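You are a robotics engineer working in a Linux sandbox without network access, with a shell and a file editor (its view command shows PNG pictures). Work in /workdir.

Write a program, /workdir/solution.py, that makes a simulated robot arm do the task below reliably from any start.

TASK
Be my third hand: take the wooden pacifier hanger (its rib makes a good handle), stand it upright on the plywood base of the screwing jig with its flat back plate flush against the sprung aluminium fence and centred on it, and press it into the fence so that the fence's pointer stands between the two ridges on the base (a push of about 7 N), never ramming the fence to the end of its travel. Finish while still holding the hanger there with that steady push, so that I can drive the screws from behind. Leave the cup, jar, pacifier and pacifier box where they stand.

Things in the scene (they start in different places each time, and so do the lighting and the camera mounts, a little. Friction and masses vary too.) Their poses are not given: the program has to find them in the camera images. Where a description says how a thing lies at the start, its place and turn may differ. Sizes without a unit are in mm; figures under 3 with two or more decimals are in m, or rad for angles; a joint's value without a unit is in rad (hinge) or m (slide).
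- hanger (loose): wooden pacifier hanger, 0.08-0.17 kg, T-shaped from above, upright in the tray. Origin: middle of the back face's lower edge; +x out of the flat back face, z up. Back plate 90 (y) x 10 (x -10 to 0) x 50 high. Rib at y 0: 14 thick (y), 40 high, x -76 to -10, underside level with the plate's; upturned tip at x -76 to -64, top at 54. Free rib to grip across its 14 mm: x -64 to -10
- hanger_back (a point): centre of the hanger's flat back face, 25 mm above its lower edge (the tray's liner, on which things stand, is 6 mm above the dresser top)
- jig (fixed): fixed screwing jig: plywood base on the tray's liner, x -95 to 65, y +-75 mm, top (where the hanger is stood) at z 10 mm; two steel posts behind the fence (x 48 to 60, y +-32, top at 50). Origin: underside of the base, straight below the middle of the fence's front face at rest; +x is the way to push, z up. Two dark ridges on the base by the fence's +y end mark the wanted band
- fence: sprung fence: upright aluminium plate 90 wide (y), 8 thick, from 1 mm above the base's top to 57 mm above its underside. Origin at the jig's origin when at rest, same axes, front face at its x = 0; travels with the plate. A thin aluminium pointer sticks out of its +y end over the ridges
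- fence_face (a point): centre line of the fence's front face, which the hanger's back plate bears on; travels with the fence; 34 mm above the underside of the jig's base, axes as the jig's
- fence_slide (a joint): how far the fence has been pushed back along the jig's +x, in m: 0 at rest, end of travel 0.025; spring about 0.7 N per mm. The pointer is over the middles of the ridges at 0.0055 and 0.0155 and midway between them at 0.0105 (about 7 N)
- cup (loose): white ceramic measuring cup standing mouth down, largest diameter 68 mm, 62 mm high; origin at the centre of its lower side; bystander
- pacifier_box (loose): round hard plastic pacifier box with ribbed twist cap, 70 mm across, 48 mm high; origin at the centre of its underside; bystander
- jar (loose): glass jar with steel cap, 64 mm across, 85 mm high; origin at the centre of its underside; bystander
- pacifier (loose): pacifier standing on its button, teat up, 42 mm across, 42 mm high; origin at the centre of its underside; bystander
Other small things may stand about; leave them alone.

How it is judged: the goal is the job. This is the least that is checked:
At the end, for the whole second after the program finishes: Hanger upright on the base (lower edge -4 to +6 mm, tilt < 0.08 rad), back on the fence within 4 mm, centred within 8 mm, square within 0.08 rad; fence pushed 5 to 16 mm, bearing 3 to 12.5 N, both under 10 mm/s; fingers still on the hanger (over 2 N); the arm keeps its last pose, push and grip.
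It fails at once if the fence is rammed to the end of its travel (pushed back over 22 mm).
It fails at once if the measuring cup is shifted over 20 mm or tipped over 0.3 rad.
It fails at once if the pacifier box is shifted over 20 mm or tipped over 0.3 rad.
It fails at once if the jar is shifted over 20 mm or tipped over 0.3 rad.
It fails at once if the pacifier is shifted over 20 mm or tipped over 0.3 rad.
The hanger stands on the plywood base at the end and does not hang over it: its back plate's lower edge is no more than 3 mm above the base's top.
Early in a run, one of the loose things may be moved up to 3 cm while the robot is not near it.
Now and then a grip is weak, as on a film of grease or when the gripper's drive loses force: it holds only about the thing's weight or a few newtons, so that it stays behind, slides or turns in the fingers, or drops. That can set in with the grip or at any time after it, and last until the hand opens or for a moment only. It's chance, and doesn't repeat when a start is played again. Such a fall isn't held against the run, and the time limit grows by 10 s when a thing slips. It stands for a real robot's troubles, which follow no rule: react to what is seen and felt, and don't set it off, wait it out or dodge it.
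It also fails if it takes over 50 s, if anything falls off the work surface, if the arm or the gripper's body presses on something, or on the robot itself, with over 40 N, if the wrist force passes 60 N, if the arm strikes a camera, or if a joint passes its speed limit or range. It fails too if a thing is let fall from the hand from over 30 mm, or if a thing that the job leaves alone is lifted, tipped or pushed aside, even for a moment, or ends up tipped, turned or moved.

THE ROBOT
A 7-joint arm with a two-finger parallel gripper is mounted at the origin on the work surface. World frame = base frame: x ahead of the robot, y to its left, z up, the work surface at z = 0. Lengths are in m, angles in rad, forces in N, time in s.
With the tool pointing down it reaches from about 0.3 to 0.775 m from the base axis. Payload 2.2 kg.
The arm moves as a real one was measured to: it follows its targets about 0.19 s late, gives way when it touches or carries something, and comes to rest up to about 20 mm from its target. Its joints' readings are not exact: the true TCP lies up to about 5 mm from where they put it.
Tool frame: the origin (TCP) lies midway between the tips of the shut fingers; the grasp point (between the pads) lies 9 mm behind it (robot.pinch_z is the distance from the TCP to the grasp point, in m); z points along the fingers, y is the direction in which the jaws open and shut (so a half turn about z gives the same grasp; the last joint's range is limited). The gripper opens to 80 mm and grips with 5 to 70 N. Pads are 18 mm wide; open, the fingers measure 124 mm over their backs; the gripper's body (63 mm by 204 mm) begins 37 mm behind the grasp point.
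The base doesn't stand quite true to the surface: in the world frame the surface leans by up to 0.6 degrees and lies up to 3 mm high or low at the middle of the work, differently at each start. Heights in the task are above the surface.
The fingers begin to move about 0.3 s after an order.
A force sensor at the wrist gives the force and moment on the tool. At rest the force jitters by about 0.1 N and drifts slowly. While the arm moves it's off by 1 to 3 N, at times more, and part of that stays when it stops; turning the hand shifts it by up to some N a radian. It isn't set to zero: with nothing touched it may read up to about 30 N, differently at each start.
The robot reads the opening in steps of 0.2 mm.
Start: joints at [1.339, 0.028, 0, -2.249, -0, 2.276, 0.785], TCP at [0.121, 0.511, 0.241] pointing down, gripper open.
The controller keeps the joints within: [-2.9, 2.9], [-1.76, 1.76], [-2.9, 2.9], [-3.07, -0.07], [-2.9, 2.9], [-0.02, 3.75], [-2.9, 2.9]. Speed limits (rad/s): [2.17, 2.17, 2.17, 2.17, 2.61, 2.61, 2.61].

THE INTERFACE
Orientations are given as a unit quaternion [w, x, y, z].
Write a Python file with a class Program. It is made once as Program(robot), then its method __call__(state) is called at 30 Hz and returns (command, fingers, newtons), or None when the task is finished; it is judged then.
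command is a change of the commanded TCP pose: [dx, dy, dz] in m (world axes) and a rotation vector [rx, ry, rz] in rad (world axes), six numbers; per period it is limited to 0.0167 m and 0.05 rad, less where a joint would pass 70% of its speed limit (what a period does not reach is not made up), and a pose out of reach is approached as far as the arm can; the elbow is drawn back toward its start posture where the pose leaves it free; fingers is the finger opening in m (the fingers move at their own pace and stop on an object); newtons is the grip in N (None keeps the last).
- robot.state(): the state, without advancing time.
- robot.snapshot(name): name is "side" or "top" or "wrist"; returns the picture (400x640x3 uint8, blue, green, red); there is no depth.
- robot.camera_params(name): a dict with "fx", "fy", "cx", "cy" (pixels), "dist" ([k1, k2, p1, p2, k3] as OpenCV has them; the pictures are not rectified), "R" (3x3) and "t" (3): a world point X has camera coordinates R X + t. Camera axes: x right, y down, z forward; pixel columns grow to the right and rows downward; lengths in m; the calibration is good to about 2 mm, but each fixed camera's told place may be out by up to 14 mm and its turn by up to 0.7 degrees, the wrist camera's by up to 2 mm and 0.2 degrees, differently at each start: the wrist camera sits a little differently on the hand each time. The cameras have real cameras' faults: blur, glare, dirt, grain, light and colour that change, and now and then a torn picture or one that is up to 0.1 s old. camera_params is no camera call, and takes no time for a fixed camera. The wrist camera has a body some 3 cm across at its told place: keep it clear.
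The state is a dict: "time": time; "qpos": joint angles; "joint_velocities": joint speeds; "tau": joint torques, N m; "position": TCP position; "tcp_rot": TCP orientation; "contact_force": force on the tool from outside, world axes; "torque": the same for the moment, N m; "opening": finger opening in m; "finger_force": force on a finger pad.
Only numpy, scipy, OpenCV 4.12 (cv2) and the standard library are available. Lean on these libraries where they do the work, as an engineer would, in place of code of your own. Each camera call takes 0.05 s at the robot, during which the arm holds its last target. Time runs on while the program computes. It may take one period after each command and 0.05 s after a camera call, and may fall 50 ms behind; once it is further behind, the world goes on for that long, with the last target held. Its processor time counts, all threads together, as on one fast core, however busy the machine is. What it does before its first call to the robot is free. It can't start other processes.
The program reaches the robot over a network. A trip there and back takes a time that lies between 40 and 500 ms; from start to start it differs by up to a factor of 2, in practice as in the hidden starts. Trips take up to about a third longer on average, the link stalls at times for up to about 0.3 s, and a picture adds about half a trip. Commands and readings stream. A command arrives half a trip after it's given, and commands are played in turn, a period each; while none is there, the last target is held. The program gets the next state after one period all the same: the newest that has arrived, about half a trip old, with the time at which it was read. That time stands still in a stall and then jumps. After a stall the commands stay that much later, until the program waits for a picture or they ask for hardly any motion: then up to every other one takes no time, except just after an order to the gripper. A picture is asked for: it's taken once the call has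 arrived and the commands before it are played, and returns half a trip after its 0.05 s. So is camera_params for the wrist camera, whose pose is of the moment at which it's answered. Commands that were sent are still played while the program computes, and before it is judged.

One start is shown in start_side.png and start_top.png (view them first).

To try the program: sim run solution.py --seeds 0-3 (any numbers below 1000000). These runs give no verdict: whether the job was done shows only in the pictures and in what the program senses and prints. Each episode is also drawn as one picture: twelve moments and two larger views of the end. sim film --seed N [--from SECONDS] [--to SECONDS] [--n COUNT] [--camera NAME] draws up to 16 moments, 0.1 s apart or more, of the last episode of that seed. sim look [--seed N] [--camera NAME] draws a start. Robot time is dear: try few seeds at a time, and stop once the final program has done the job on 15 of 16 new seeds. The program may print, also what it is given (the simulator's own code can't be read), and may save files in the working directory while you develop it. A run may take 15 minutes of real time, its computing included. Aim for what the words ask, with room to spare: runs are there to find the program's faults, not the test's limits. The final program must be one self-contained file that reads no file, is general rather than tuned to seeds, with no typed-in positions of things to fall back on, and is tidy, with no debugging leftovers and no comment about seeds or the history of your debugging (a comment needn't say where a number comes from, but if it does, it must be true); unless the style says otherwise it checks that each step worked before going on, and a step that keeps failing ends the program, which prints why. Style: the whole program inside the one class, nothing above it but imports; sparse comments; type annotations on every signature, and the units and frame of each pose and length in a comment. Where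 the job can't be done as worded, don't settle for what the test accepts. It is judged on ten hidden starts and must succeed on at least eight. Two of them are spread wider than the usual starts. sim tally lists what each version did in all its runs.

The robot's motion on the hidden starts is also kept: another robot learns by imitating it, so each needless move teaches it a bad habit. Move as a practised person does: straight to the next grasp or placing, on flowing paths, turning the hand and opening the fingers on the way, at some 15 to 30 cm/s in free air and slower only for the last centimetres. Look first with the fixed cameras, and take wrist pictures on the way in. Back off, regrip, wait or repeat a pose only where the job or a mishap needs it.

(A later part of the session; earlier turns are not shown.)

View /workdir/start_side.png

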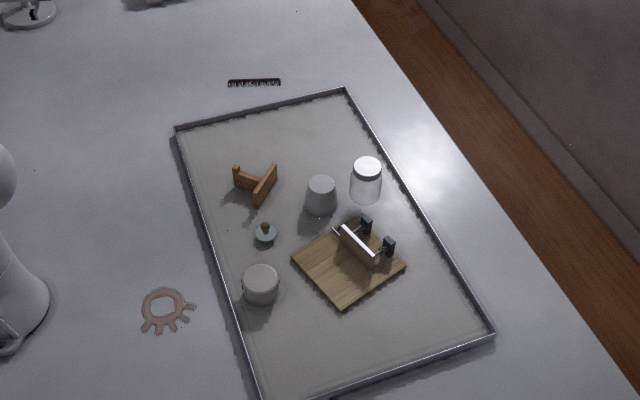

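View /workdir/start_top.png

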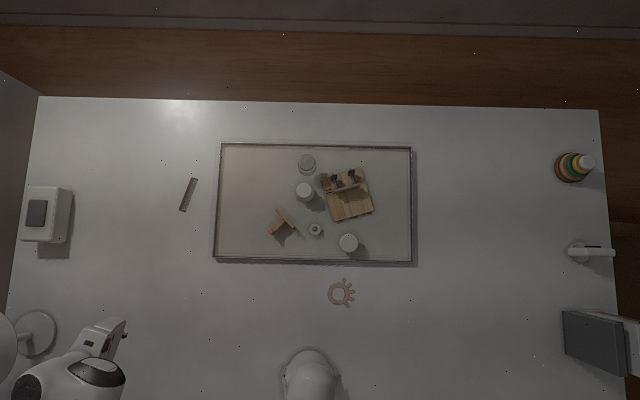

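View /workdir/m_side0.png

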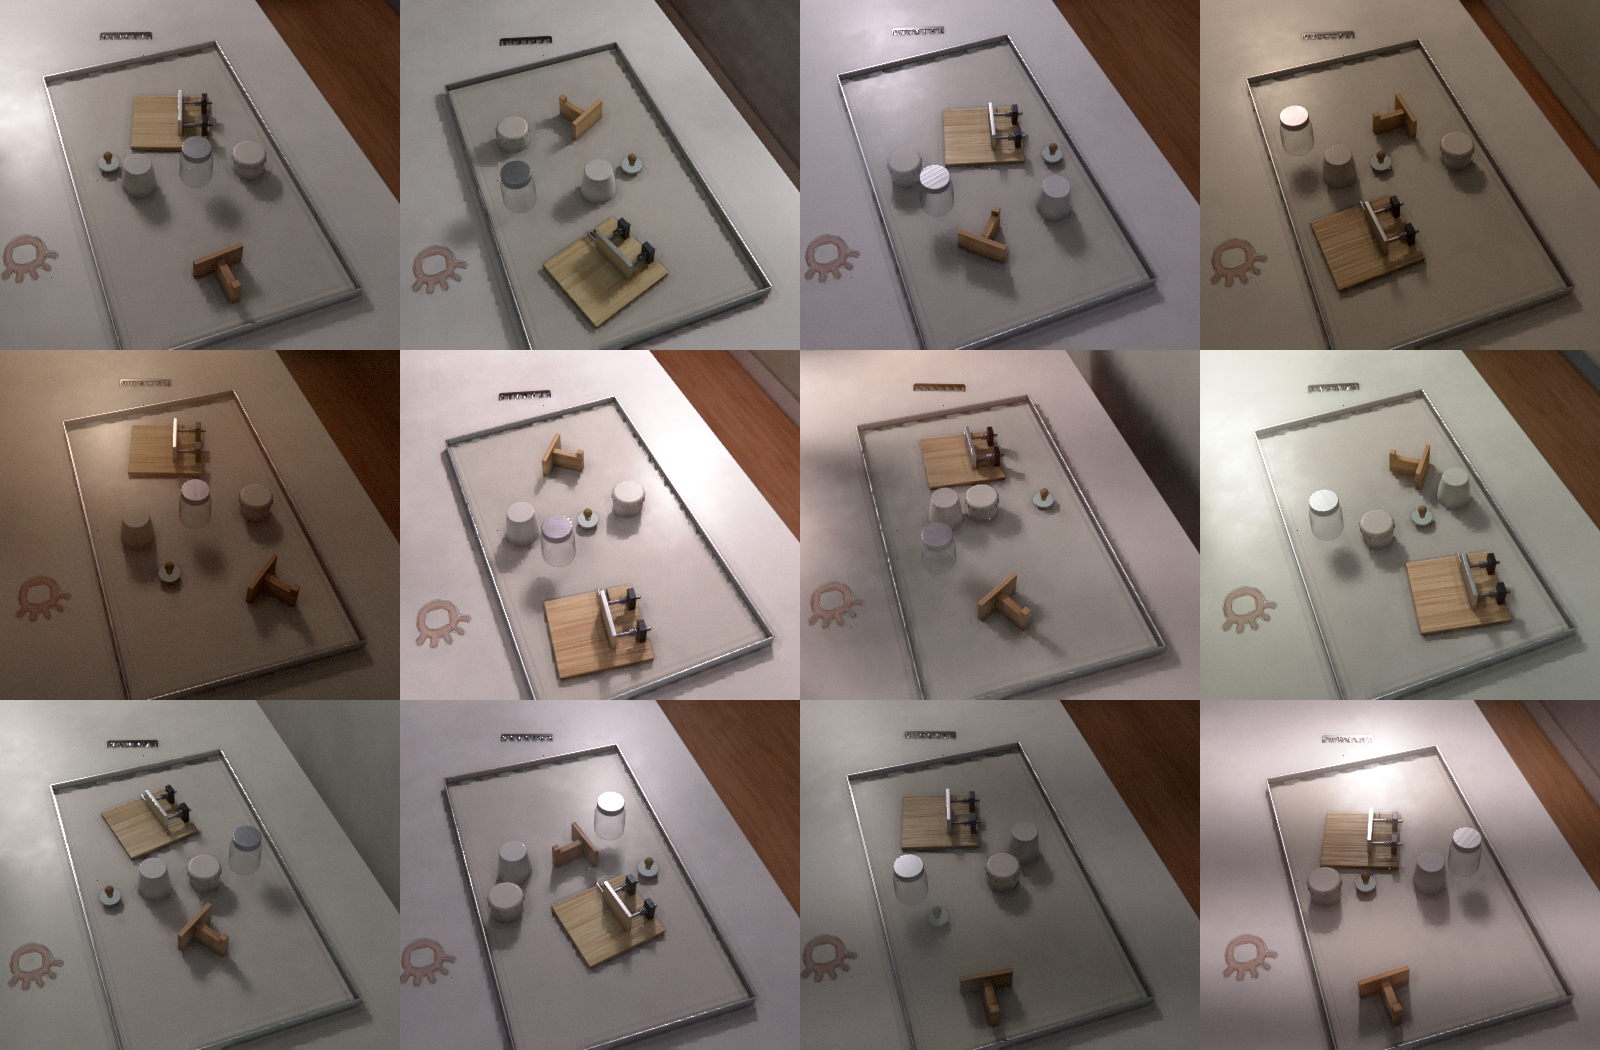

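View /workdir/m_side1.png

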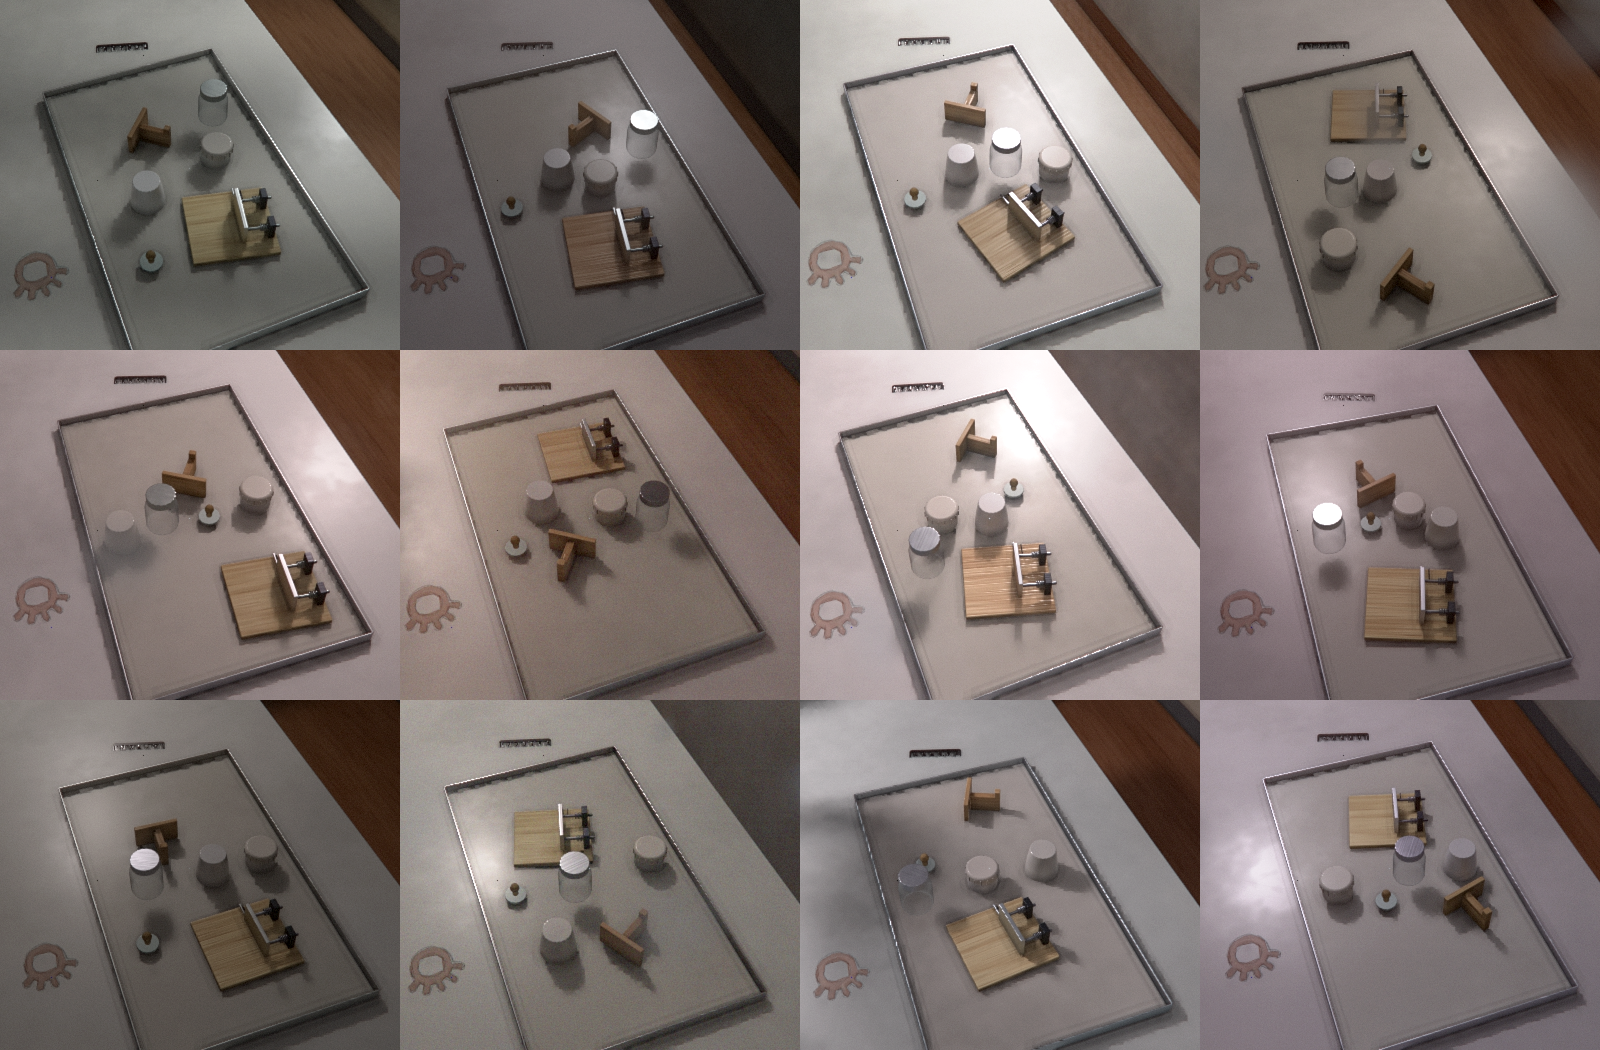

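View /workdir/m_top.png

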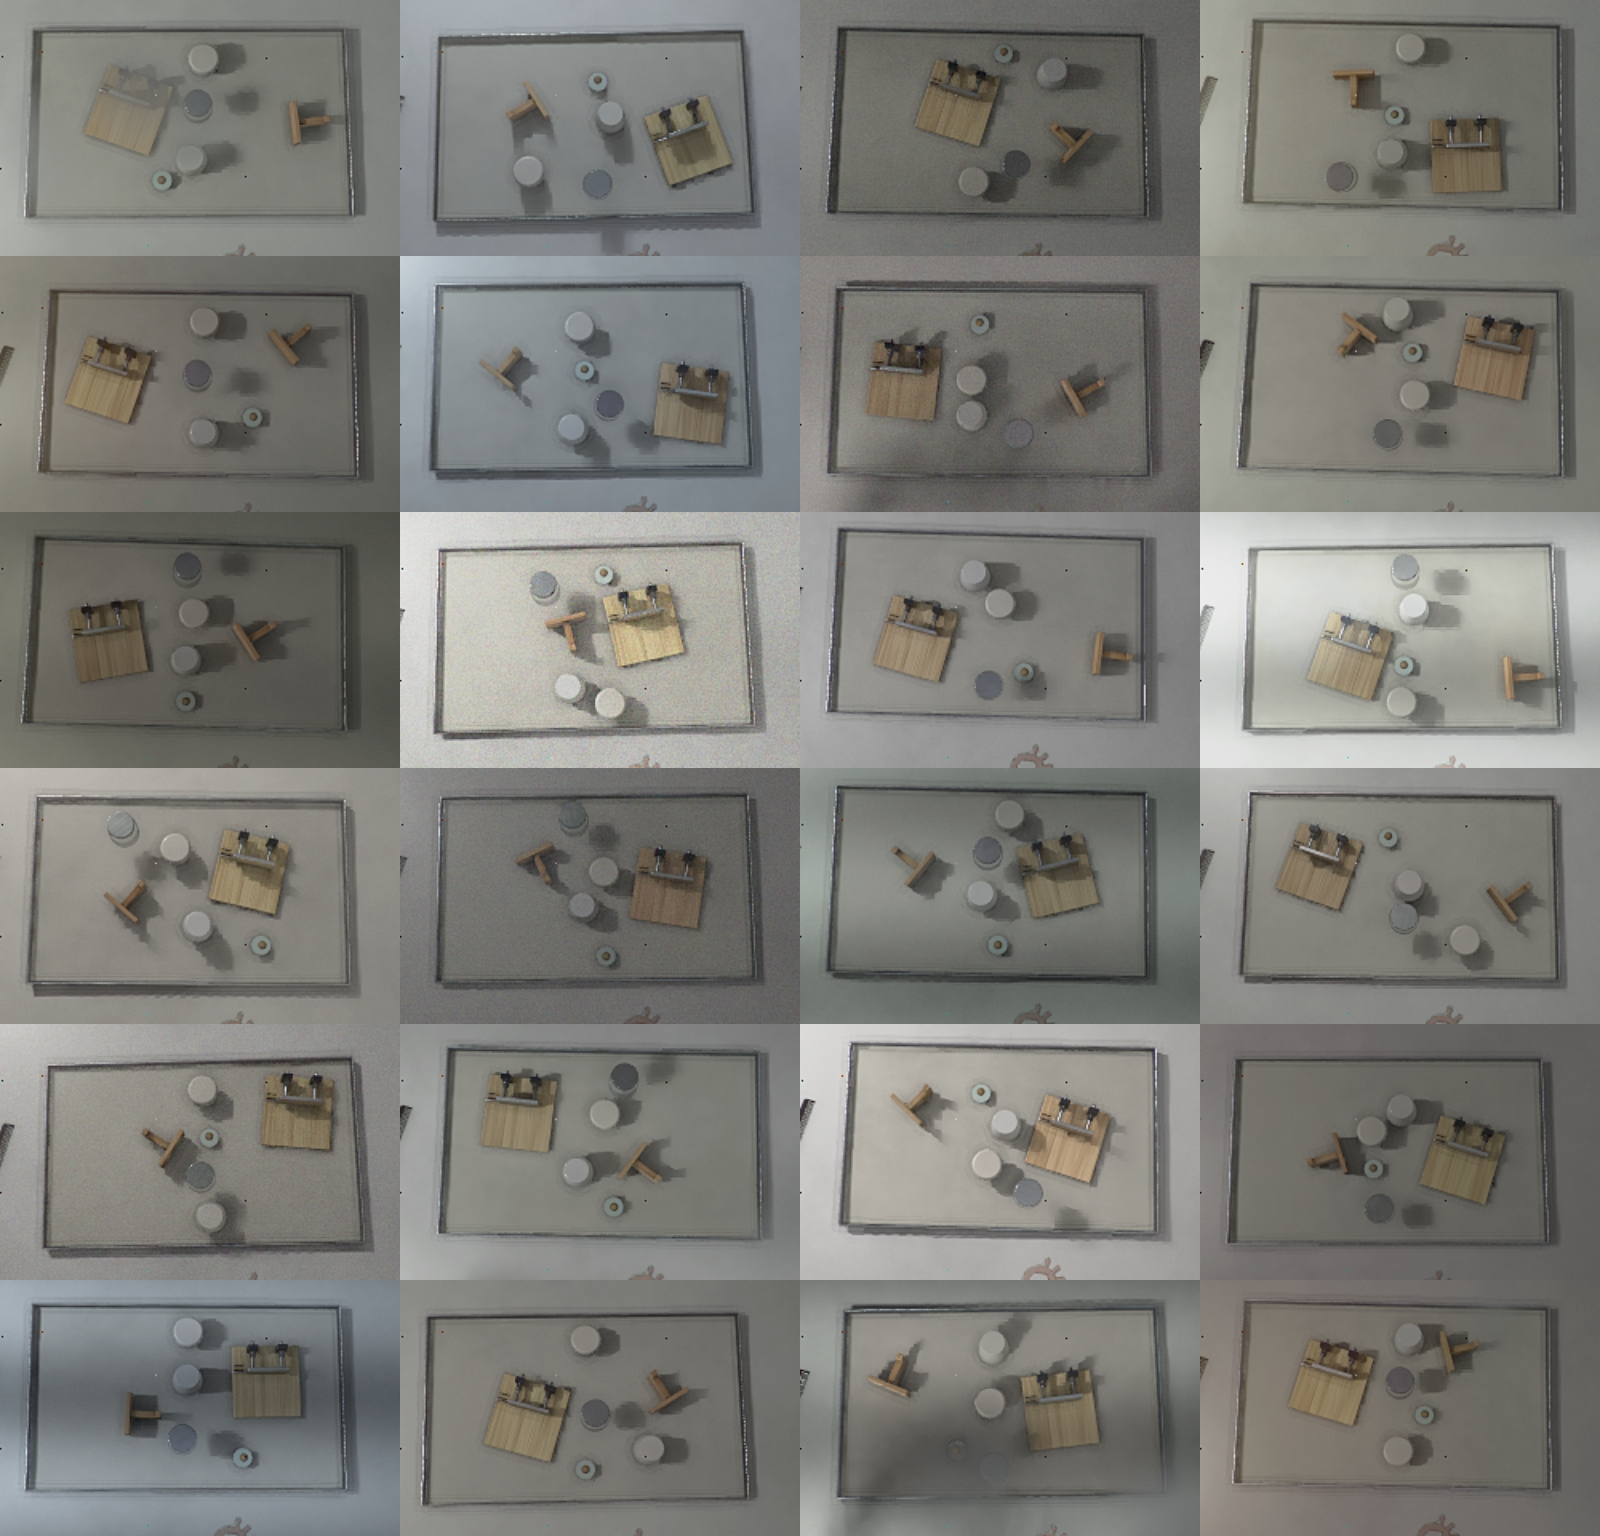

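```bash
cd /workdir; cat > probe1.py <<'E'
import numpy as np, pickle
from scipy.spatial.transform import Rotation as Ro
class Program:
    def __init__(s, robot):
        s.r=robot; s.log=[]; s.pics=[]
        s.st=robot.state(); s.p=s.st['position'].copy(); s.R=Ro.from_quat(s.st['tcp_rot'],scalar_first=True)
        s.yaw=np.arctan2(*s.R.as_matrix()[1::-1,0]); s.f=0.08
        s.g=s.run()
    def back(s,u,v,z):
        c=s.r.camera_params('top'); R=c['R'];o=-R.T@c['t']; d=R.T@np.array([(u-c['cx'])/c['fx'],(v-c['cy'])/c['fy'],1]); return o+d*(z-o[2])/d[2]
    def move(s,p,yaw,T,hold=0):
        p0=s.p.copy();y0=s.yaw;n=int(T*30)
        for i in range(1,n+1+int(hold*30)):
            u=min(1,i/n);u=u**3*(10-15*u+6*u*u)
            q=p0+(np.array(p)-p0)*u;y=y0+(yaw-y0)*u
            d=np.r_[q-s.p,0,0,y-s.yaw];s.p=q;s.yaw=y
            s.log.append((s.p.copy(),s.yaw,s.st))
            yield d,s.f,40
    def pic(s):
        s.pics.append((s.r.snapshot('wrist'),s.r.camera_params('wrist'),s.r.state()))
    def run(s):
        J=s.back(360.6,215.6,0.06);H=s.back(292,178,0.05);print(J,H)
        yield from s.move([H[0],H[1],0.22],0,2.5,1);s.pic()
        yield from s.move([H[0],H[1],0.11],0,1,1);s.pic()
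        yield from s.move([J[0]-.04,J[1],0.16],0,1.5,1);s.pic()
        P=np.array([J[0]-.04,J[1],0.10])
        yield from s.move(P,0,1,1);s.pic()
        for d in ([.003,0,0],[.003,0,0],[.01,0,0],[-.003,0,0],[-.01,0,0],[0,.003,0],[0,.01,0],[0,-.013,0],[0,0,.003],[0,0,.01],[0,0,-.013]):
            P=P+d
            yield from s.move(P,0,.2,.7)
        s.f=0.014
        yield from s.move(P+[0,0,.04],np.pi,3,1);s.pic()
        pickle.dump((s.log,s.pics),open('data/p1.pkl','wb'))
    def __call__(s,state):
        s.st=state
        return next(s.g,None)
E
sim run probe1.py --seeds 3; python3 -c "import matplotlib; print('mpl')"; python3 - <<'E'
import pickle,cv2,numpy as np
from scipy.spatial.transform import Rotation as Ro
np.set_printoptions(precision=1,suppress=True,linewidth=200)
log,pics=pickle.load(open('data/p1.pkl','rb'))
cv2.imwrite('m.png',np.vstack([np.hstack([pics[0][0],pics[1][0]]),np.hstack([pics[2][0],pics[4][0]])]))
cv2.imwrite('m2.png',cv2.resize(pics[3][0],None,fx=2.5,fy=2.5,interpolation=cv2.INTER_CUBIC))
for p,y,st in log[::5]:
    R=Ro.from_quat(st['tcp_rot'],scalar_first=True)
    Rt=Ro.from_euler('z',y)*Ro.from_euler('x',np.pi)
    print('%.2f'%st['time'],p*1e3,(st['position']-p)*1e3,np.degrees((R*Rt.inv()).as_rotvec()),st['contact_force'],st['opening'])
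for im,c,st in pics:
    R=Ro.from_quat(st['tcp_rot'],scalar_first=True).as_matrix()
    print(1e3*R.T@(-c['R'].T@c['t']-st['position']),np.degrees(Ro.from_matrix(c['R']@R).as_rotvec()))
E
```

```text
seed 3: ran (26.19 s)
  peaks (forces smoothed over 0.04 s; joint_speed as a share of its limit): {'wrist_N': 1.21, 'joint_speed': 0.57}
  printed:
    [ 0.50334145 -0.1416771   0.06      ] [0.62937839 0.09597957 0.05      ]
seed 3 drawn, picture: /workdir/pics/film_27_3.png
1 run
0.00 [120.5 510.3 237.2] [-0.  0.  0.] [-0.4  0.1  0. ] [ 8.8 -0.1  0.7] 0.080543
0.14 [122.8 508.5 237.2] [-2.3  1.9  0.1] [-0.4  0.1  0.4] [ 8.6 -0.2  0.7] 0.080543
0.31 [133.2 500.  236.8] [-12.6  10.3   0.4] [-0.4  0.1  1.9] [8.5 0.1 0.6] 0.080543
0.47 [155.4 481.9 236. ] [-31.   27.1   0.7] [-0.5  0.1  4.8] [ 7.9 -0.9  0.8] 0.080065
0.64 [190.5 453.3 234.9] [-51.9  47.8  -1.8] [-1.   0.3  8.4] [8.3 1.1 1.4] 0.080065
0.81 [237.5 415.  233.3] [-69.8  67.1  -3.7] [-1.4  0.6 11.8] [ 7.9  1.4 -1.5] 0.080065
0.97 [293.9 369.2 231.4] [-83.6  81.6  -3. ] [-1.3  0.9 14.4] [ 8.4  1.3 -0.6] 0.080065
1.14 [355.9 318.7 229.3] [-92.8  89.4  -1.2] [-1.   1.2 16.1] [ 8.2  0.7 -0.8] 0.080065
1.31 [419.2 267.1 227.1] [-97.   89.9   0.3] [-0.7  1.2 16.7] [ 9.1 -0.4  0.6] 0.080065
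1.48 [479.4 218.1 225.1] [-100.    81.8    2.5] [-0.   1.  16.2] [10.4 -0.1  0.1] 0.080065
1.64 [532.4 174.9 223.3] [-97.6  68.    5.9] [ 0.   0.3 14.9] [ 7.7 -0.9  1.1] 0.080065
1.81 [574.9 140.3 221.8] [-85.6  55.4   7.7] [ 0.3 -0.5 12.3] [ 9.6 -1.5 -0. ] 0.080065
1.98 [604.9 115.9 220.8] [-66.4  40.9   5.9] [ 0.2 -1.2  9.2] [ 9.6 -2.   0.9] 0.080065
2.14 [622.1 101.9 220.2] [-44.9  24.2   2.9] [-0.2 -1.2  6.4] [ 8.1 -1.3  0.9] 0.080065
2.31 [628.7  96.6 220. ] [-24.2   7.5   0.4] [-0.6 -1.1  4. ] [10.4 -1.5 -0. ] 0.080065
2.48 [629.4  96.  220. ] [-9.5 -2.5 -1.6] [-0.9 -1.   2.2] [ 9.3 -1.3  0.3] 0.080065
2.64 [629.4  96.  220. ] [-3.6 -3.3 -2.9] [-0.8 -0.9  1.4] [ 9.4 -0.3 -0.2] 0.080065
2.81 [629.4  96.  220. ] [-2.3 -0.9 -3.1] [-0.4 -0.8  1.2] [ 8.9 -0.9  0.4] 0.080065
2.98 [629.4  96.  220. ] [-1.8  0.7 -3.5] [ 0.1 -0.8  1. ] [ 8.9 -0.9  0.1] 0.080065
3.14 [629.4  96.  220. ] [-1.5  1.  -4.1] [ 0.3 -0.7  0.9] [ 8.8 -0.8  0.3] 0.080065
3.31 [629.4  96.  220. ] [-1.2  1.1 -4.6] [ 0.3 -0.7  0.9] [ 8.8 -1.   0.4] 0.080065
3.48 [629.4  96.  220. ] [-0.9  1.2 -5. ] [ 0.3 -0.6  0.9] [ 8.8 -0.8  0.4] 0.080065
3.82 [629.4  96.  213.6] [-0.4  1.1  0.9] [ 0.4 -0.6  0.9] [ 8.7 -0.8  0.4] 0.080065
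3.98 [629.4  96.  191.2] [-0.5  1.4 22.8] [ 0.4 -0.5  0.9] [ 8.6 -0.7  0.7] 0.080065
4.15 [629.4  96.  158.1] [-1.7  1.6 50. ] [0.4 0.  0.9] [ 9.  -0.8  0.8] 0.080065
4.32 [629.4  96.  127.9] [-1.6  0.9 58.1] [0.2 0.4 0.9] [ 9.4 -0.8  1.4] 0.080065
4.48 [629.4  96.  112.1] [-1.9  0.1 38.4] [-0.2  0.6  0.9] [8.7 0.1 0.7] 0.080065
4.65 [629.4  96.  110. ] [-2.4 -0.2  9.8] [-0.5  0.9  1. ] [ 8.8 -0.4 -0.2] 0.080065
4.82 [629.4  96.  110. ] [-2.7 -0.2 -3.7] [-0.5  1.   1. ] [ 8.5 -0.1 -0.4] 0.080065
4.98 [629.4  96.  110. ] [-2.4  0.  -4.5] [-0.2  0.9  0.9] [ 8.4 -0.5  0.4] 0.080065
5.15 [629.4  96.  110. ] [-2.2  0.1 -4.8] [-0.1  0.9  0.8] [ 8.9 -0.6  0.3] 0.080065
5.32 [629.4  96.  110. ] [-2.2  0.2 -5. ] [-0.1  0.9  0.8] [ 8.9 -0.6  0.4] 0.080065
5.48 [629.4  96.  110. ] [-2.2  0.3 -5.3] [-0.1  0.9  0.8] [ 8.9 -0.6  0.3] 0.080065
5.65 [629.4  96.  110. ] [-2.2  0.3 -5.6] [-0.1  0.9  0.8] [ 9.1 -0.5  0.3] 0.080065
6.01 [626.2  91.4 111. ] [ 1.   4.7 -6.8] [-0.1  0.9  0.8] [ 9.  -0.5  0.2] 0.080065
6.17 [613.1  72.8 114.9] [ 14.1  22.9 -10.8] [-0.1  0.9  0.8] [ 8.9 -0.3  0.6] 0.080065
6.33 [588.9  38.  122.2] [ 38.   50.2 -17.8] [-0.2  0.8  0.4] [ 9.   0.7 -0.5] 0.080065
6.50 [556.7  -8.  131.9] [ 59.9  73.4 -25.4] [-0.4  0.9 -0.8] [9.  0.2 0.6] 0.080065
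6.67 [522.5 -57.  142.2] [ 71.8  82.6 -28.5] [-0.3  1.  -1.3] [ 9.9  1.9 -0.4] 0.080065
6.83 [492.9 -99.4 151.1] [ 69.9  72.8 -25.8] [-0.2  1.2 -1.5] [ 8.6 -0.1 -0.6] 0.080065
7.00 [ 473.  -127.9  157.1] [ 54.2  50.2 -19.5] [-0.1  1.3 -1.6] [ 9.6 -1.2  0.3] 0.080065
7.17 [ 464.4 -140.2  159.7] [ 31.7  24.2 -12.1] [ 0.1  1.3 -1.7] [ 7.8 -1.9 -0.4] 0.080065
7.32 [ 463.3 -141.7  160. ] [14.3  6.5 -6.6] [ 0.3  1.2 -1.6] [ 7.7 -1.8  0.6] 0.080065
7.50 [ 463.3 -141.7  160. ] [ 5.3  0.3 -3.9] [ 0.4  1.1 -1.5] [ 8.9 -1.2  0.3] 0.080065
7.67 [ 463.3 -141.7  160. ] [ 4.1  0.7 -4.2] [ 0.4  1.1 -1.4] [ 8.8 -0.9  0.5] 0.080065
7.83 [ 463.3 -141.7  160. ] [ 4.2  1.6 -4.4] [ 0.4  1.1 -1.3] [ 9.  -0.8  0.3] 0.080065
8.00 [ 463.3 -141.7  160. ] [ 4.3  1.9 -4.5] [ 0.4  1.1 -1.2] [ 8.9 -0.7  0.3] 0.080065
8.17 [ 463.3 -141.7  160. ] [ 4.3  1.7 -4.5] [ 0.5  1.1 -1.2] [ 8.9 -0.8  0.2] 0.080065
8.33 [ 463.3 -141.7  160. ] [ 4.2  1.7 -4.6] [ 0.5  1.1 -1.2] [ 9.  -0.8  0.2] 0.080065
8.77 [ 463.3 -141.7  156.5] [ 4.3  1.6 -1.2] [ 0.5  1.1 -1.2] [ 8.9 -0.7  0.1] 0.080065
8.93 [ 463.3 -141.7  144.3] [ 4.3  1.7 10.8] [ 0.5  1.1 -1.2] [ 9.  -0.8  0.2] 0.080065
9.09 [ 463.3 -141.7  126.3] [ 2.9  2.2 26.3] [ 0.5  0.8 -1.2] [ 9.1 -0.4  0.9] 0.080065
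9.25 [ 463.3 -141.7  109.8] [ 0.6  2.6 33.8] [ 0.3  0.6 -1.2] [ 8.5 -0.5  1.4] 0.080065
9.43 [ 463.3 -141.7  101.2] [-1.1  2.5 23.1] [-0.   0.7 -1.1] [ 7.8 -0.6  0.6] 0.080065
9.59 [ 463.3 -141.7  100. ] [-1.8  2.4  8.4] [-0.2  0.9 -1. ] [ 8.3 -0.9  0.6] 0.080065
9.77 [ 463.3 -141.7  100. ] [-2.6  2.4 -0.2] [-0.2  1.1 -1. ] [ 8.9 -0.6  0.4] 0.080065
9.93 [ 463.3 -141.7  100. ] [-2.4  2.4 -0.7] [-0.2  1.  -1. ] [ 8.9 -0.7  0.6] 0.080065
10.09 [ 463.3 -141.7  100. ] [-2.3  2.4 -0.7] [-0.1  1.  -1. ] [ 8.8 -0.5  0.5] 0.080065
10.26 [ 463.3 -141.7  100. ] [-2.3  2.5 -0.8] [-0.1  1.  -1. ] [ 8.8 -0.9  0.6] 0.080065
10.43 [ 463.3 -141.7  100. ] [-2.3  2.6 -0.8] [-0.1  1.  -1. ] [ 8.6 -0.8  0.4] 0.080065
10.59 [ 463.4 -141.7  100. ] [-2.4  2.7 -0.8] [-0.   0.9 -1.1] [ 8.6 -0.6  0.5] 0.080065
10.95 [ 466.3 -141.7  100. ] [-5.2  2.8 -0.9] [ 0.1  0.9 -1.1] [ 8.6 -0.6  0.4] 0.080065
11.08 [ 466.3 -141.7  100. ] [-5.1  3.  -0.9] [ 0.1  0.9 -1.1] [ 8.8 -0.5  0.2] 0.080065
11.28 [ 466.3 -141.7  100. ] [-4.7  3.7 -0.8] [ 0.1  0.9 -1. ] [ 8.7 -0.7  0.2] 0.080065
11.45 [ 466.3 -141.7  100. ] [-4.7  3.7 -0.8] [ 0.1  0.9 -1. ] [ 8.6 -0.6  0.2] 0.080065
11.62 [ 466.3 -141.7  100. ] [-4.7  3.7 -0.8] [ 0.2  0.8 -1. ] [ 8.6 -0.8  0.3] 0.080065
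11.78 [ 468.7 -141.7  100. ] [-7.   3.8 -0.8] [ 0.2  0.8 -1. ] [ 8.6 -0.7  0.2] 0.080065
11.95 [ 469.3 -141.7  100. ] [-7.6  3.8 -0.8] [ 0.2  0.8 -1. ] [ 8.7 -0.6 -0. ] 0.080065
12.11 [ 469.3 -141.7  100. ] [-6.2  3.9  0. ] [ 0.2  0.7 -1. ] [ 8.8 -0.7  0.5] 0.080065
12.28 [ 469.3 -141.7  100. ] [-4.9  4.   0.7] [ 0.2  0.5 -0.9] [ 8.8 -0.7  0.4] 0.080065
12.45 [ 469.3 -141.7  100. ] [-4.9  4.   0.8] [ 0.2  0.5 -1. ] [ 8.8 -0.8  0.2] 0.080065
12.62 [ 471.4 -141.7  100. ] [-7.   4.   0.8] [ 0.3  0.5 -1. ] [ 8.8 -0.7  0.2] 0.080065
12.78 [ 479.3 -141.7  100. ] [-14.9   4.1   0.7] [ 0.3  0.5 -1. ] [ 8.7 -0.7  0.1] 0.080065
12.95 [ 479.3 -141.7  100. ] [-12.2   4.1   1.5] [ 0.2  0.3 -0.9] [ 9.2 -0.4  0.3] 0.080065
13.12 [ 479.3 -141.7  100. ] [-5.9  4.   1.9] [ 0.2  0.  -0.7] [ 8.7 -0.8  0.5] 0.080065
13.28 [ 479.3 -141.7  100. ] [-4.4  3.9  0.8] [ 0.2  0.  -0.7] [ 8.6 -1.1  0.4] 0.080065
13.45 [ 479.3 -141.7  100. ] [-4.3  3.7  0.4] [ 0.2  0.1 -0.7] [ 8.7 -0.6  0.2] 0.080065
13.62 [ 476.4 -141.7  100. ] [-1.4  3.6  0.4] [ 0.2  0.1 -0.7] [ 8.7 -0.6  0.1] 0.080065
13.78 [ 476.3 -141.7  100. ] [-1.3  3.5  0.4] [ 0.2  0.1 -0.6] [ 8.7 -0.6  0.3] 0.080065
13.95 [ 476.3 -141.7  100. ] [-1.5  3.   0.4] [ 0.2  0.1 -0.7] [ 8.7 -0.4  0.3] 0.080065
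14.12 [ 476.3 -141.7  100. ] [-1.6  2.7  0.4] [ 0.2  0.1 -0.7] [ 8.7 -0.3  0.3] 0.080065
14.29 [ 476.3 -141.7  100. ] [-1.6  2.8  0.4] [ 0.2  0.1 -0.7] [ 8.8 -0.3  0.2] 0.080065
14.45 [ 471.3 -141.7  100. ] [3.5 2.8 0.4] [ 0.2  0.1 -0.7] [ 8.7 -0.4  0.2] 0.080065
14.62 [ 466.3 -141.7  100. ] [8.4 2.7 0.4] [ 0.2  0.1 -0.7] [ 8.9 -0.4  0.2] 0.080065
14.78 [ 466.3 -141.7  100. ] [ 5.3  1.7 -1.4] [ 0.2  0.4 -0.8] [ 8.6 -0.9  0.1] 0.080065
14.93 [ 466.3 -141.7  100. ] [ 3.2  1.2 -2.6] [ 0.3  0.6 -0.9] [ 8.5 -0.8  0.3] 0.080065
14.93 [ 466.3 -141.7  100. ] [ 3.2  1.2 -2.6] [ 0.3  0.6 -0.9] [ 8.5 -0.8  0.3] 0.080065
15.28 [ 466.3 -141.6  100. ] [ 3.1  1.4 -2.7] [ 0.3  0.6 -0.9] [ 8.7 -0.8  0.4] 0.080065
15.45 [ 466.3 -138.7  100. ] [ 3.1 -1.5 -2.7] [ 0.3  0.6 -0.9] [ 8.7 -0.7  0.4] 0.080065
15.62 [ 466.3 -138.7  100. ] [ 3.2 -0.6 -2.8] [ 0.3  0.6 -0.8] [ 9.  -0.4  0.7] 0.080065
15.78 [ 466.3 -138.7  100. ] [ 3.3  0.9 -3. ] [ 0.4  0.6 -0.6] [ 9.4 -0.6  0.4] 0.080065
15.95 [ 466.3 -138.7  100. ] [ 3.3  1.1 -3.1] [ 0.4  0.6 -0.6] [ 9.3 -0.8  0.6] 0.080065
16.12 [ 466.3 -138.7  100. ] [ 3.3  1.1 -3.1] [ 0.4  0.6 -0.6] [ 9.3 -0.9  0.6] 0.080065
16.28 [ 466.3 -130.8  100. ] [ 3.3 -6.8 -3.1] [ 0.4  0.6 -0.6] [ 9.3 -0.9  0.6] 0.080065
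16.46 [ 466.3 -128.7  100. ] [ 3.3 -7.9 -3.2] [ 0.4  0.6 -0.5] [ 8.7 -1.6  0.7] 0.080065
16.62 [ 466.3 -128.7  100. ] [ 3.3 -2.5 -4.2] [0.6 0.8 0.1] [ 8.6 -0.1  0.6] 0.080065
16.78 [ 466.3 -128.7  100. ] [ 3.2 -0.8 -4.6] [0.6 0.8 0.3] [ 8.6 -0.9  0.2] 0.080065
16.95 [ 466.3 -128.7  100. ] [ 3.2 -0.7 -4.6] [0.6 0.8 0.3] [ 8.4 -0.8  0.3] 0.080065
17.12 [ 466.3 -131.4  100. ] [ 3.2  2.  -4.6] [0.6 0.8 0.3] [ 8.6 -0.9  0.3] 0.080065
17.28 [ 466.3 -141.7  100. ] [ 3.2 12.2 -4.6] [0.6 0.8 0.3] [ 8.6 -0.8  0.2] 0.080065
17.45 [ 466.3 -141.7  100. ] [ 2.3  9.2 -4.6] [ 0.6  0.8 -0.1] [ 9.  -0.7 -0.3] 0.080065
17.62 [ 466.3 -141.7  100. ] [ 0.9  4.4 -4.6] [ 0.6  0.8 -0.6] [ 8.8 -0.6  0.5] 0.080065
17.78 [ 466.3 -141.7  100. ] [ 0.7  3.8 -4.6] [ 0.6  0.8 -0.7] [ 8.9 -0.6  0.4] 0.080065
17.96 [ 466.3 -141.7  100. ] [ 0.7  3.8 -4.6] [ 0.6  0.8 -0.7] [ 8.9 -0.5  0.5] 0.080065
18.12 [ 466.3 -141.7  102.9] [ 0.7  3.8 -7.5] [ 0.6  0.8 -0.7] [ 8.8 -0.5  0.5] 0.080065
18.28 [ 466.3 -141.7  103. ] [ 0.7  3.8 -7.6] [ 0.6  0.8 -0.7] [ 9.1 -0.6  0.4] 0.080065
18.45 [ 466.3 -141.7  103. ] [ 1.   3.7 -7. ] [ 0.6  0.8 -0.7] [ 9.1 -0.6  0.4] 0.080065
18.62 [ 466.3 -141.7  103. ] [ 1.2  3.6 -6.7] [ 0.6  0.7 -0.7] [ 9.2 -0.7  0.3] 0.080065
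18.78 [ 466.3 -141.7  103. ] [ 1.2  3.6 -6.6] [ 0.6  0.7 -0.7] [ 9.1 -0.7  0.2] 0.080065
18.95 [ 466.3 -141.7  108. ] [  1.2   3.6 -11.6] [ 0.6  0.7 -0.7] [ 9.  -0.7  0.2] 0.080065
19.12 [ 466.3 -141.7  113. ] [  1.3   3.6 -16.4] [ 0.5  0.7 -0.7] [ 8.8 -0.6 -0.1] 0.080065
19.29 [ 466.3 -141.7  113. ] [  3.7   2.9 -11.3] [ 0.4  0.1 -0.6] [ 9.1 -0.8  0.4] 0.080065
19.45 [ 466.3 -141.7  113. ] [ 5.6  2.4 -7.1] [ 0.3 -0.4 -0.6] [ 8.6 -0.6  0.5] 0.080065
19.62 [ 466.3 -141.7  113. ] [ 5.8  2.3 -6.5] [ 0.2 -0.4 -0.6] [ 8.8 -0.8  0.3] 0.080065
19.78 [ 466.3 -141.7  112.5] [ 5.8  2.3 -6.1] [ 0.2 -0.4 -0.6] [ 8.8 -0.9  0.1] 0.080065
19.95 [ 466.3 -141.7  100. ] [5.8 2.4 6.5] [ 0.2 -0.4 -0.6] [ 8.8 -0.7  0.2] 0.080065
20.12 [ 466.3 -141.7  100. ] [4.5 2.7 5.4] [ 0.3 -0.3 -0.6] [ 8.7 -1.3 -0.1] 0.080065
20.28 [ 466.3 -141.7  100. ] [2.  3.4 2. ] [ 0.4  0.2 -0.6] [ 8.4 -0.8 -0.1] 0.080065
20.45 [ 466.3 -141.7  100. ] [1.5 3.6 0.8] [ 0.4  0.3 -0.6] [ 8.5 -0.6  0.1] 0.080065
20.62 [ 466.3 -141.7  100. ] [1.5 3.6 0.8] [ 0.4  0.3 -0.6] [ 8.6 -0.4  0.2] 0.080065
20.78 [ 466.3 -141.7  100. ] [1.5 3.6 0.8] [ 0.4  0.3 -0.8] [ 8.6 -0.6  0.3] 0.080065
20.94 [ 466.3 -141.7  100.3] [1.5 3.6 0.5] [ 0.4  0.3 -2.2] [ 8.7 -0.4  0.2] 0.080065
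21.12 [ 466.3 -141.7  101.2] [ 1.5  3.5 -0.3] [ 0.3  0.3 -5.7] [ 8.7 -0.4  0.3] 0.07671900000000001
21.28 [ 466.3 -141.7  102.7] [ 1.4  3.2 -1.8] [  0.2   0.4 -10.7] [ 8.5 -0.4  0.7] 0.060945
21.45 [ 466.3 -141.7  104.9] [ 1.3  2.8 -4. ] [  0.1   0.4 -16.1] [8.5 0.  0.6] 0.044454
21.62 [ 466.3 -141.7  107.7] [ 1.2  2.8 -6.9] [  0.2   0.4 -21.1] [ 9.  -0.6  0.7] 0.026768
21.78 [ 466.3 -141.7  111.2] [  1.3   2.9 -10.3] [  0.2   0.4 -26.4] [ 9.2 -0.1  0.2] 0.014818000000000001
21.95 [ 466.3 -141.7  115.1] [  1.6   2.9 -13.7] [  0.3   0.4 -30.7] [ 8.3 -0.6  0.7] 0.014101
22.12 [ 466.3 -141.7  119.2] [  2.8   2.7 -15.2] [  0.4   0.1 -35.1] [ 8.8 -1.7 -0.2] 0.014101
22.28 [ 466.3 -141.7  123.3] [  4.2   2.4 -15.6] [  0.5  -0.3 -39.6] [8.1 0.1 0.9] 0.014101
22.45 [ 466.3 -141.7  127.3] [  4.5   2.6 -15.6] [  0.6  -0.3 -43.2] [ 8.2 -0.6  1.2] 0.014101
22.62 [ 466.3 -141.7  130.9] [  4.4   2.8 -15. ] [  0.7  -0.3 -45.2] [ 8.9 -0.3  0.9] 0.014101
22.79 [ 466.3 -141.7  134.1] [  4.2   2.9 -14. ] [  0.7  -0.2 -44.2] [9.1 0.6 0.3] 0.014101
22.95 [ 466.3 -141.7  136.5] [  4.    3.  -13.2] [  0.8  -0.2 -41.8] [ 8.6 -0.8  1.8] 0.014101
23.12 [ 466.3 -141.7  138.3] [  3.7   2.9 -12.1] [  0.7  -0.2 -36.9] [8.5 0.1 0.1] 0.014101
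23.28 [ 466.3 -141.7  139.4] [  3.5   2.9 -10.9] [  0.7  -0.2 -31.5] [ 9.  -0.2  0.3] 0.014101
23.45 [ 466.3 -141.7  139.9] [ 3.3  2.8 -9.8] [  0.6  -0.2 -26.4] [8.7 0.5 0.1] 0.014101
23.62 [ 466.3 -141.7  140. ] [ 3.3  2.7 -9. ] [  0.6  -0.2 -22.6] [ 8.8 -0.1  0.4] 0.014101
23.78 [ 466.3 -141.7  140. ] [ 3.2  2.7 -8.6] [  0.6  -0.2 -20.6] [ 8.1 -0.   0.4] 0.014101
23.94 [ 466.3 -141.7  140. ] [ 3.2  2.7 -8.6] [  0.6  -0.2 -20.1] [8.2 0.1 0.6] 0.014101
24.12 [ 466.3 -141.7  140. ] [ 3.   2.2 -8.6] [  0.6  -0.2 -19.9] [8.2 0.  0.3] 0.014101
24.28 [ 466.3 -141.7  140. ] [ 2.8  1.5 -8.7] [  0.5  -0.2 -19.9] [8.2 0.  0.4] 0.014101
24.45 [ 466.3 -141.7  140. ] [ 2.7  1.4 -8.8] [  0.4  -0.2 -19.8] [ 8.1 -0.   0.4] 0.014101
24.62 [ 466.3 -141.7  140. ] [ 2.7  1.4 -8.8] [  0.4  -0.1 -19.8] [8.3 0.1 0.6] 0.014101
[ 79.    3.3 -91.6] [ 16.8  16.8 -88.8]
[ 79.    3.3 -91.6] [ 16.8  16.8 -88.8]
[ 79.    3.3 -91.6] [ 16.8  16.8 -88.8]
[ 79.    3.3 -91.6] [ 16.8  16.8 -88.8]
[ 79.    3.3 -91.6] [ 16.8  16.8 -88.8]
Traceback (most recent call last):
  File "<string>", line 1, in <module>
    import matplotlib; print('mpl')
    ^^^^^^^^^^^^^^^^^
ModuleNotFoundError: No module named 'matplotlib'
```

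View /workdir/m.png

View /workdir/m2.png

View /workdir/pics/film_27_3.png

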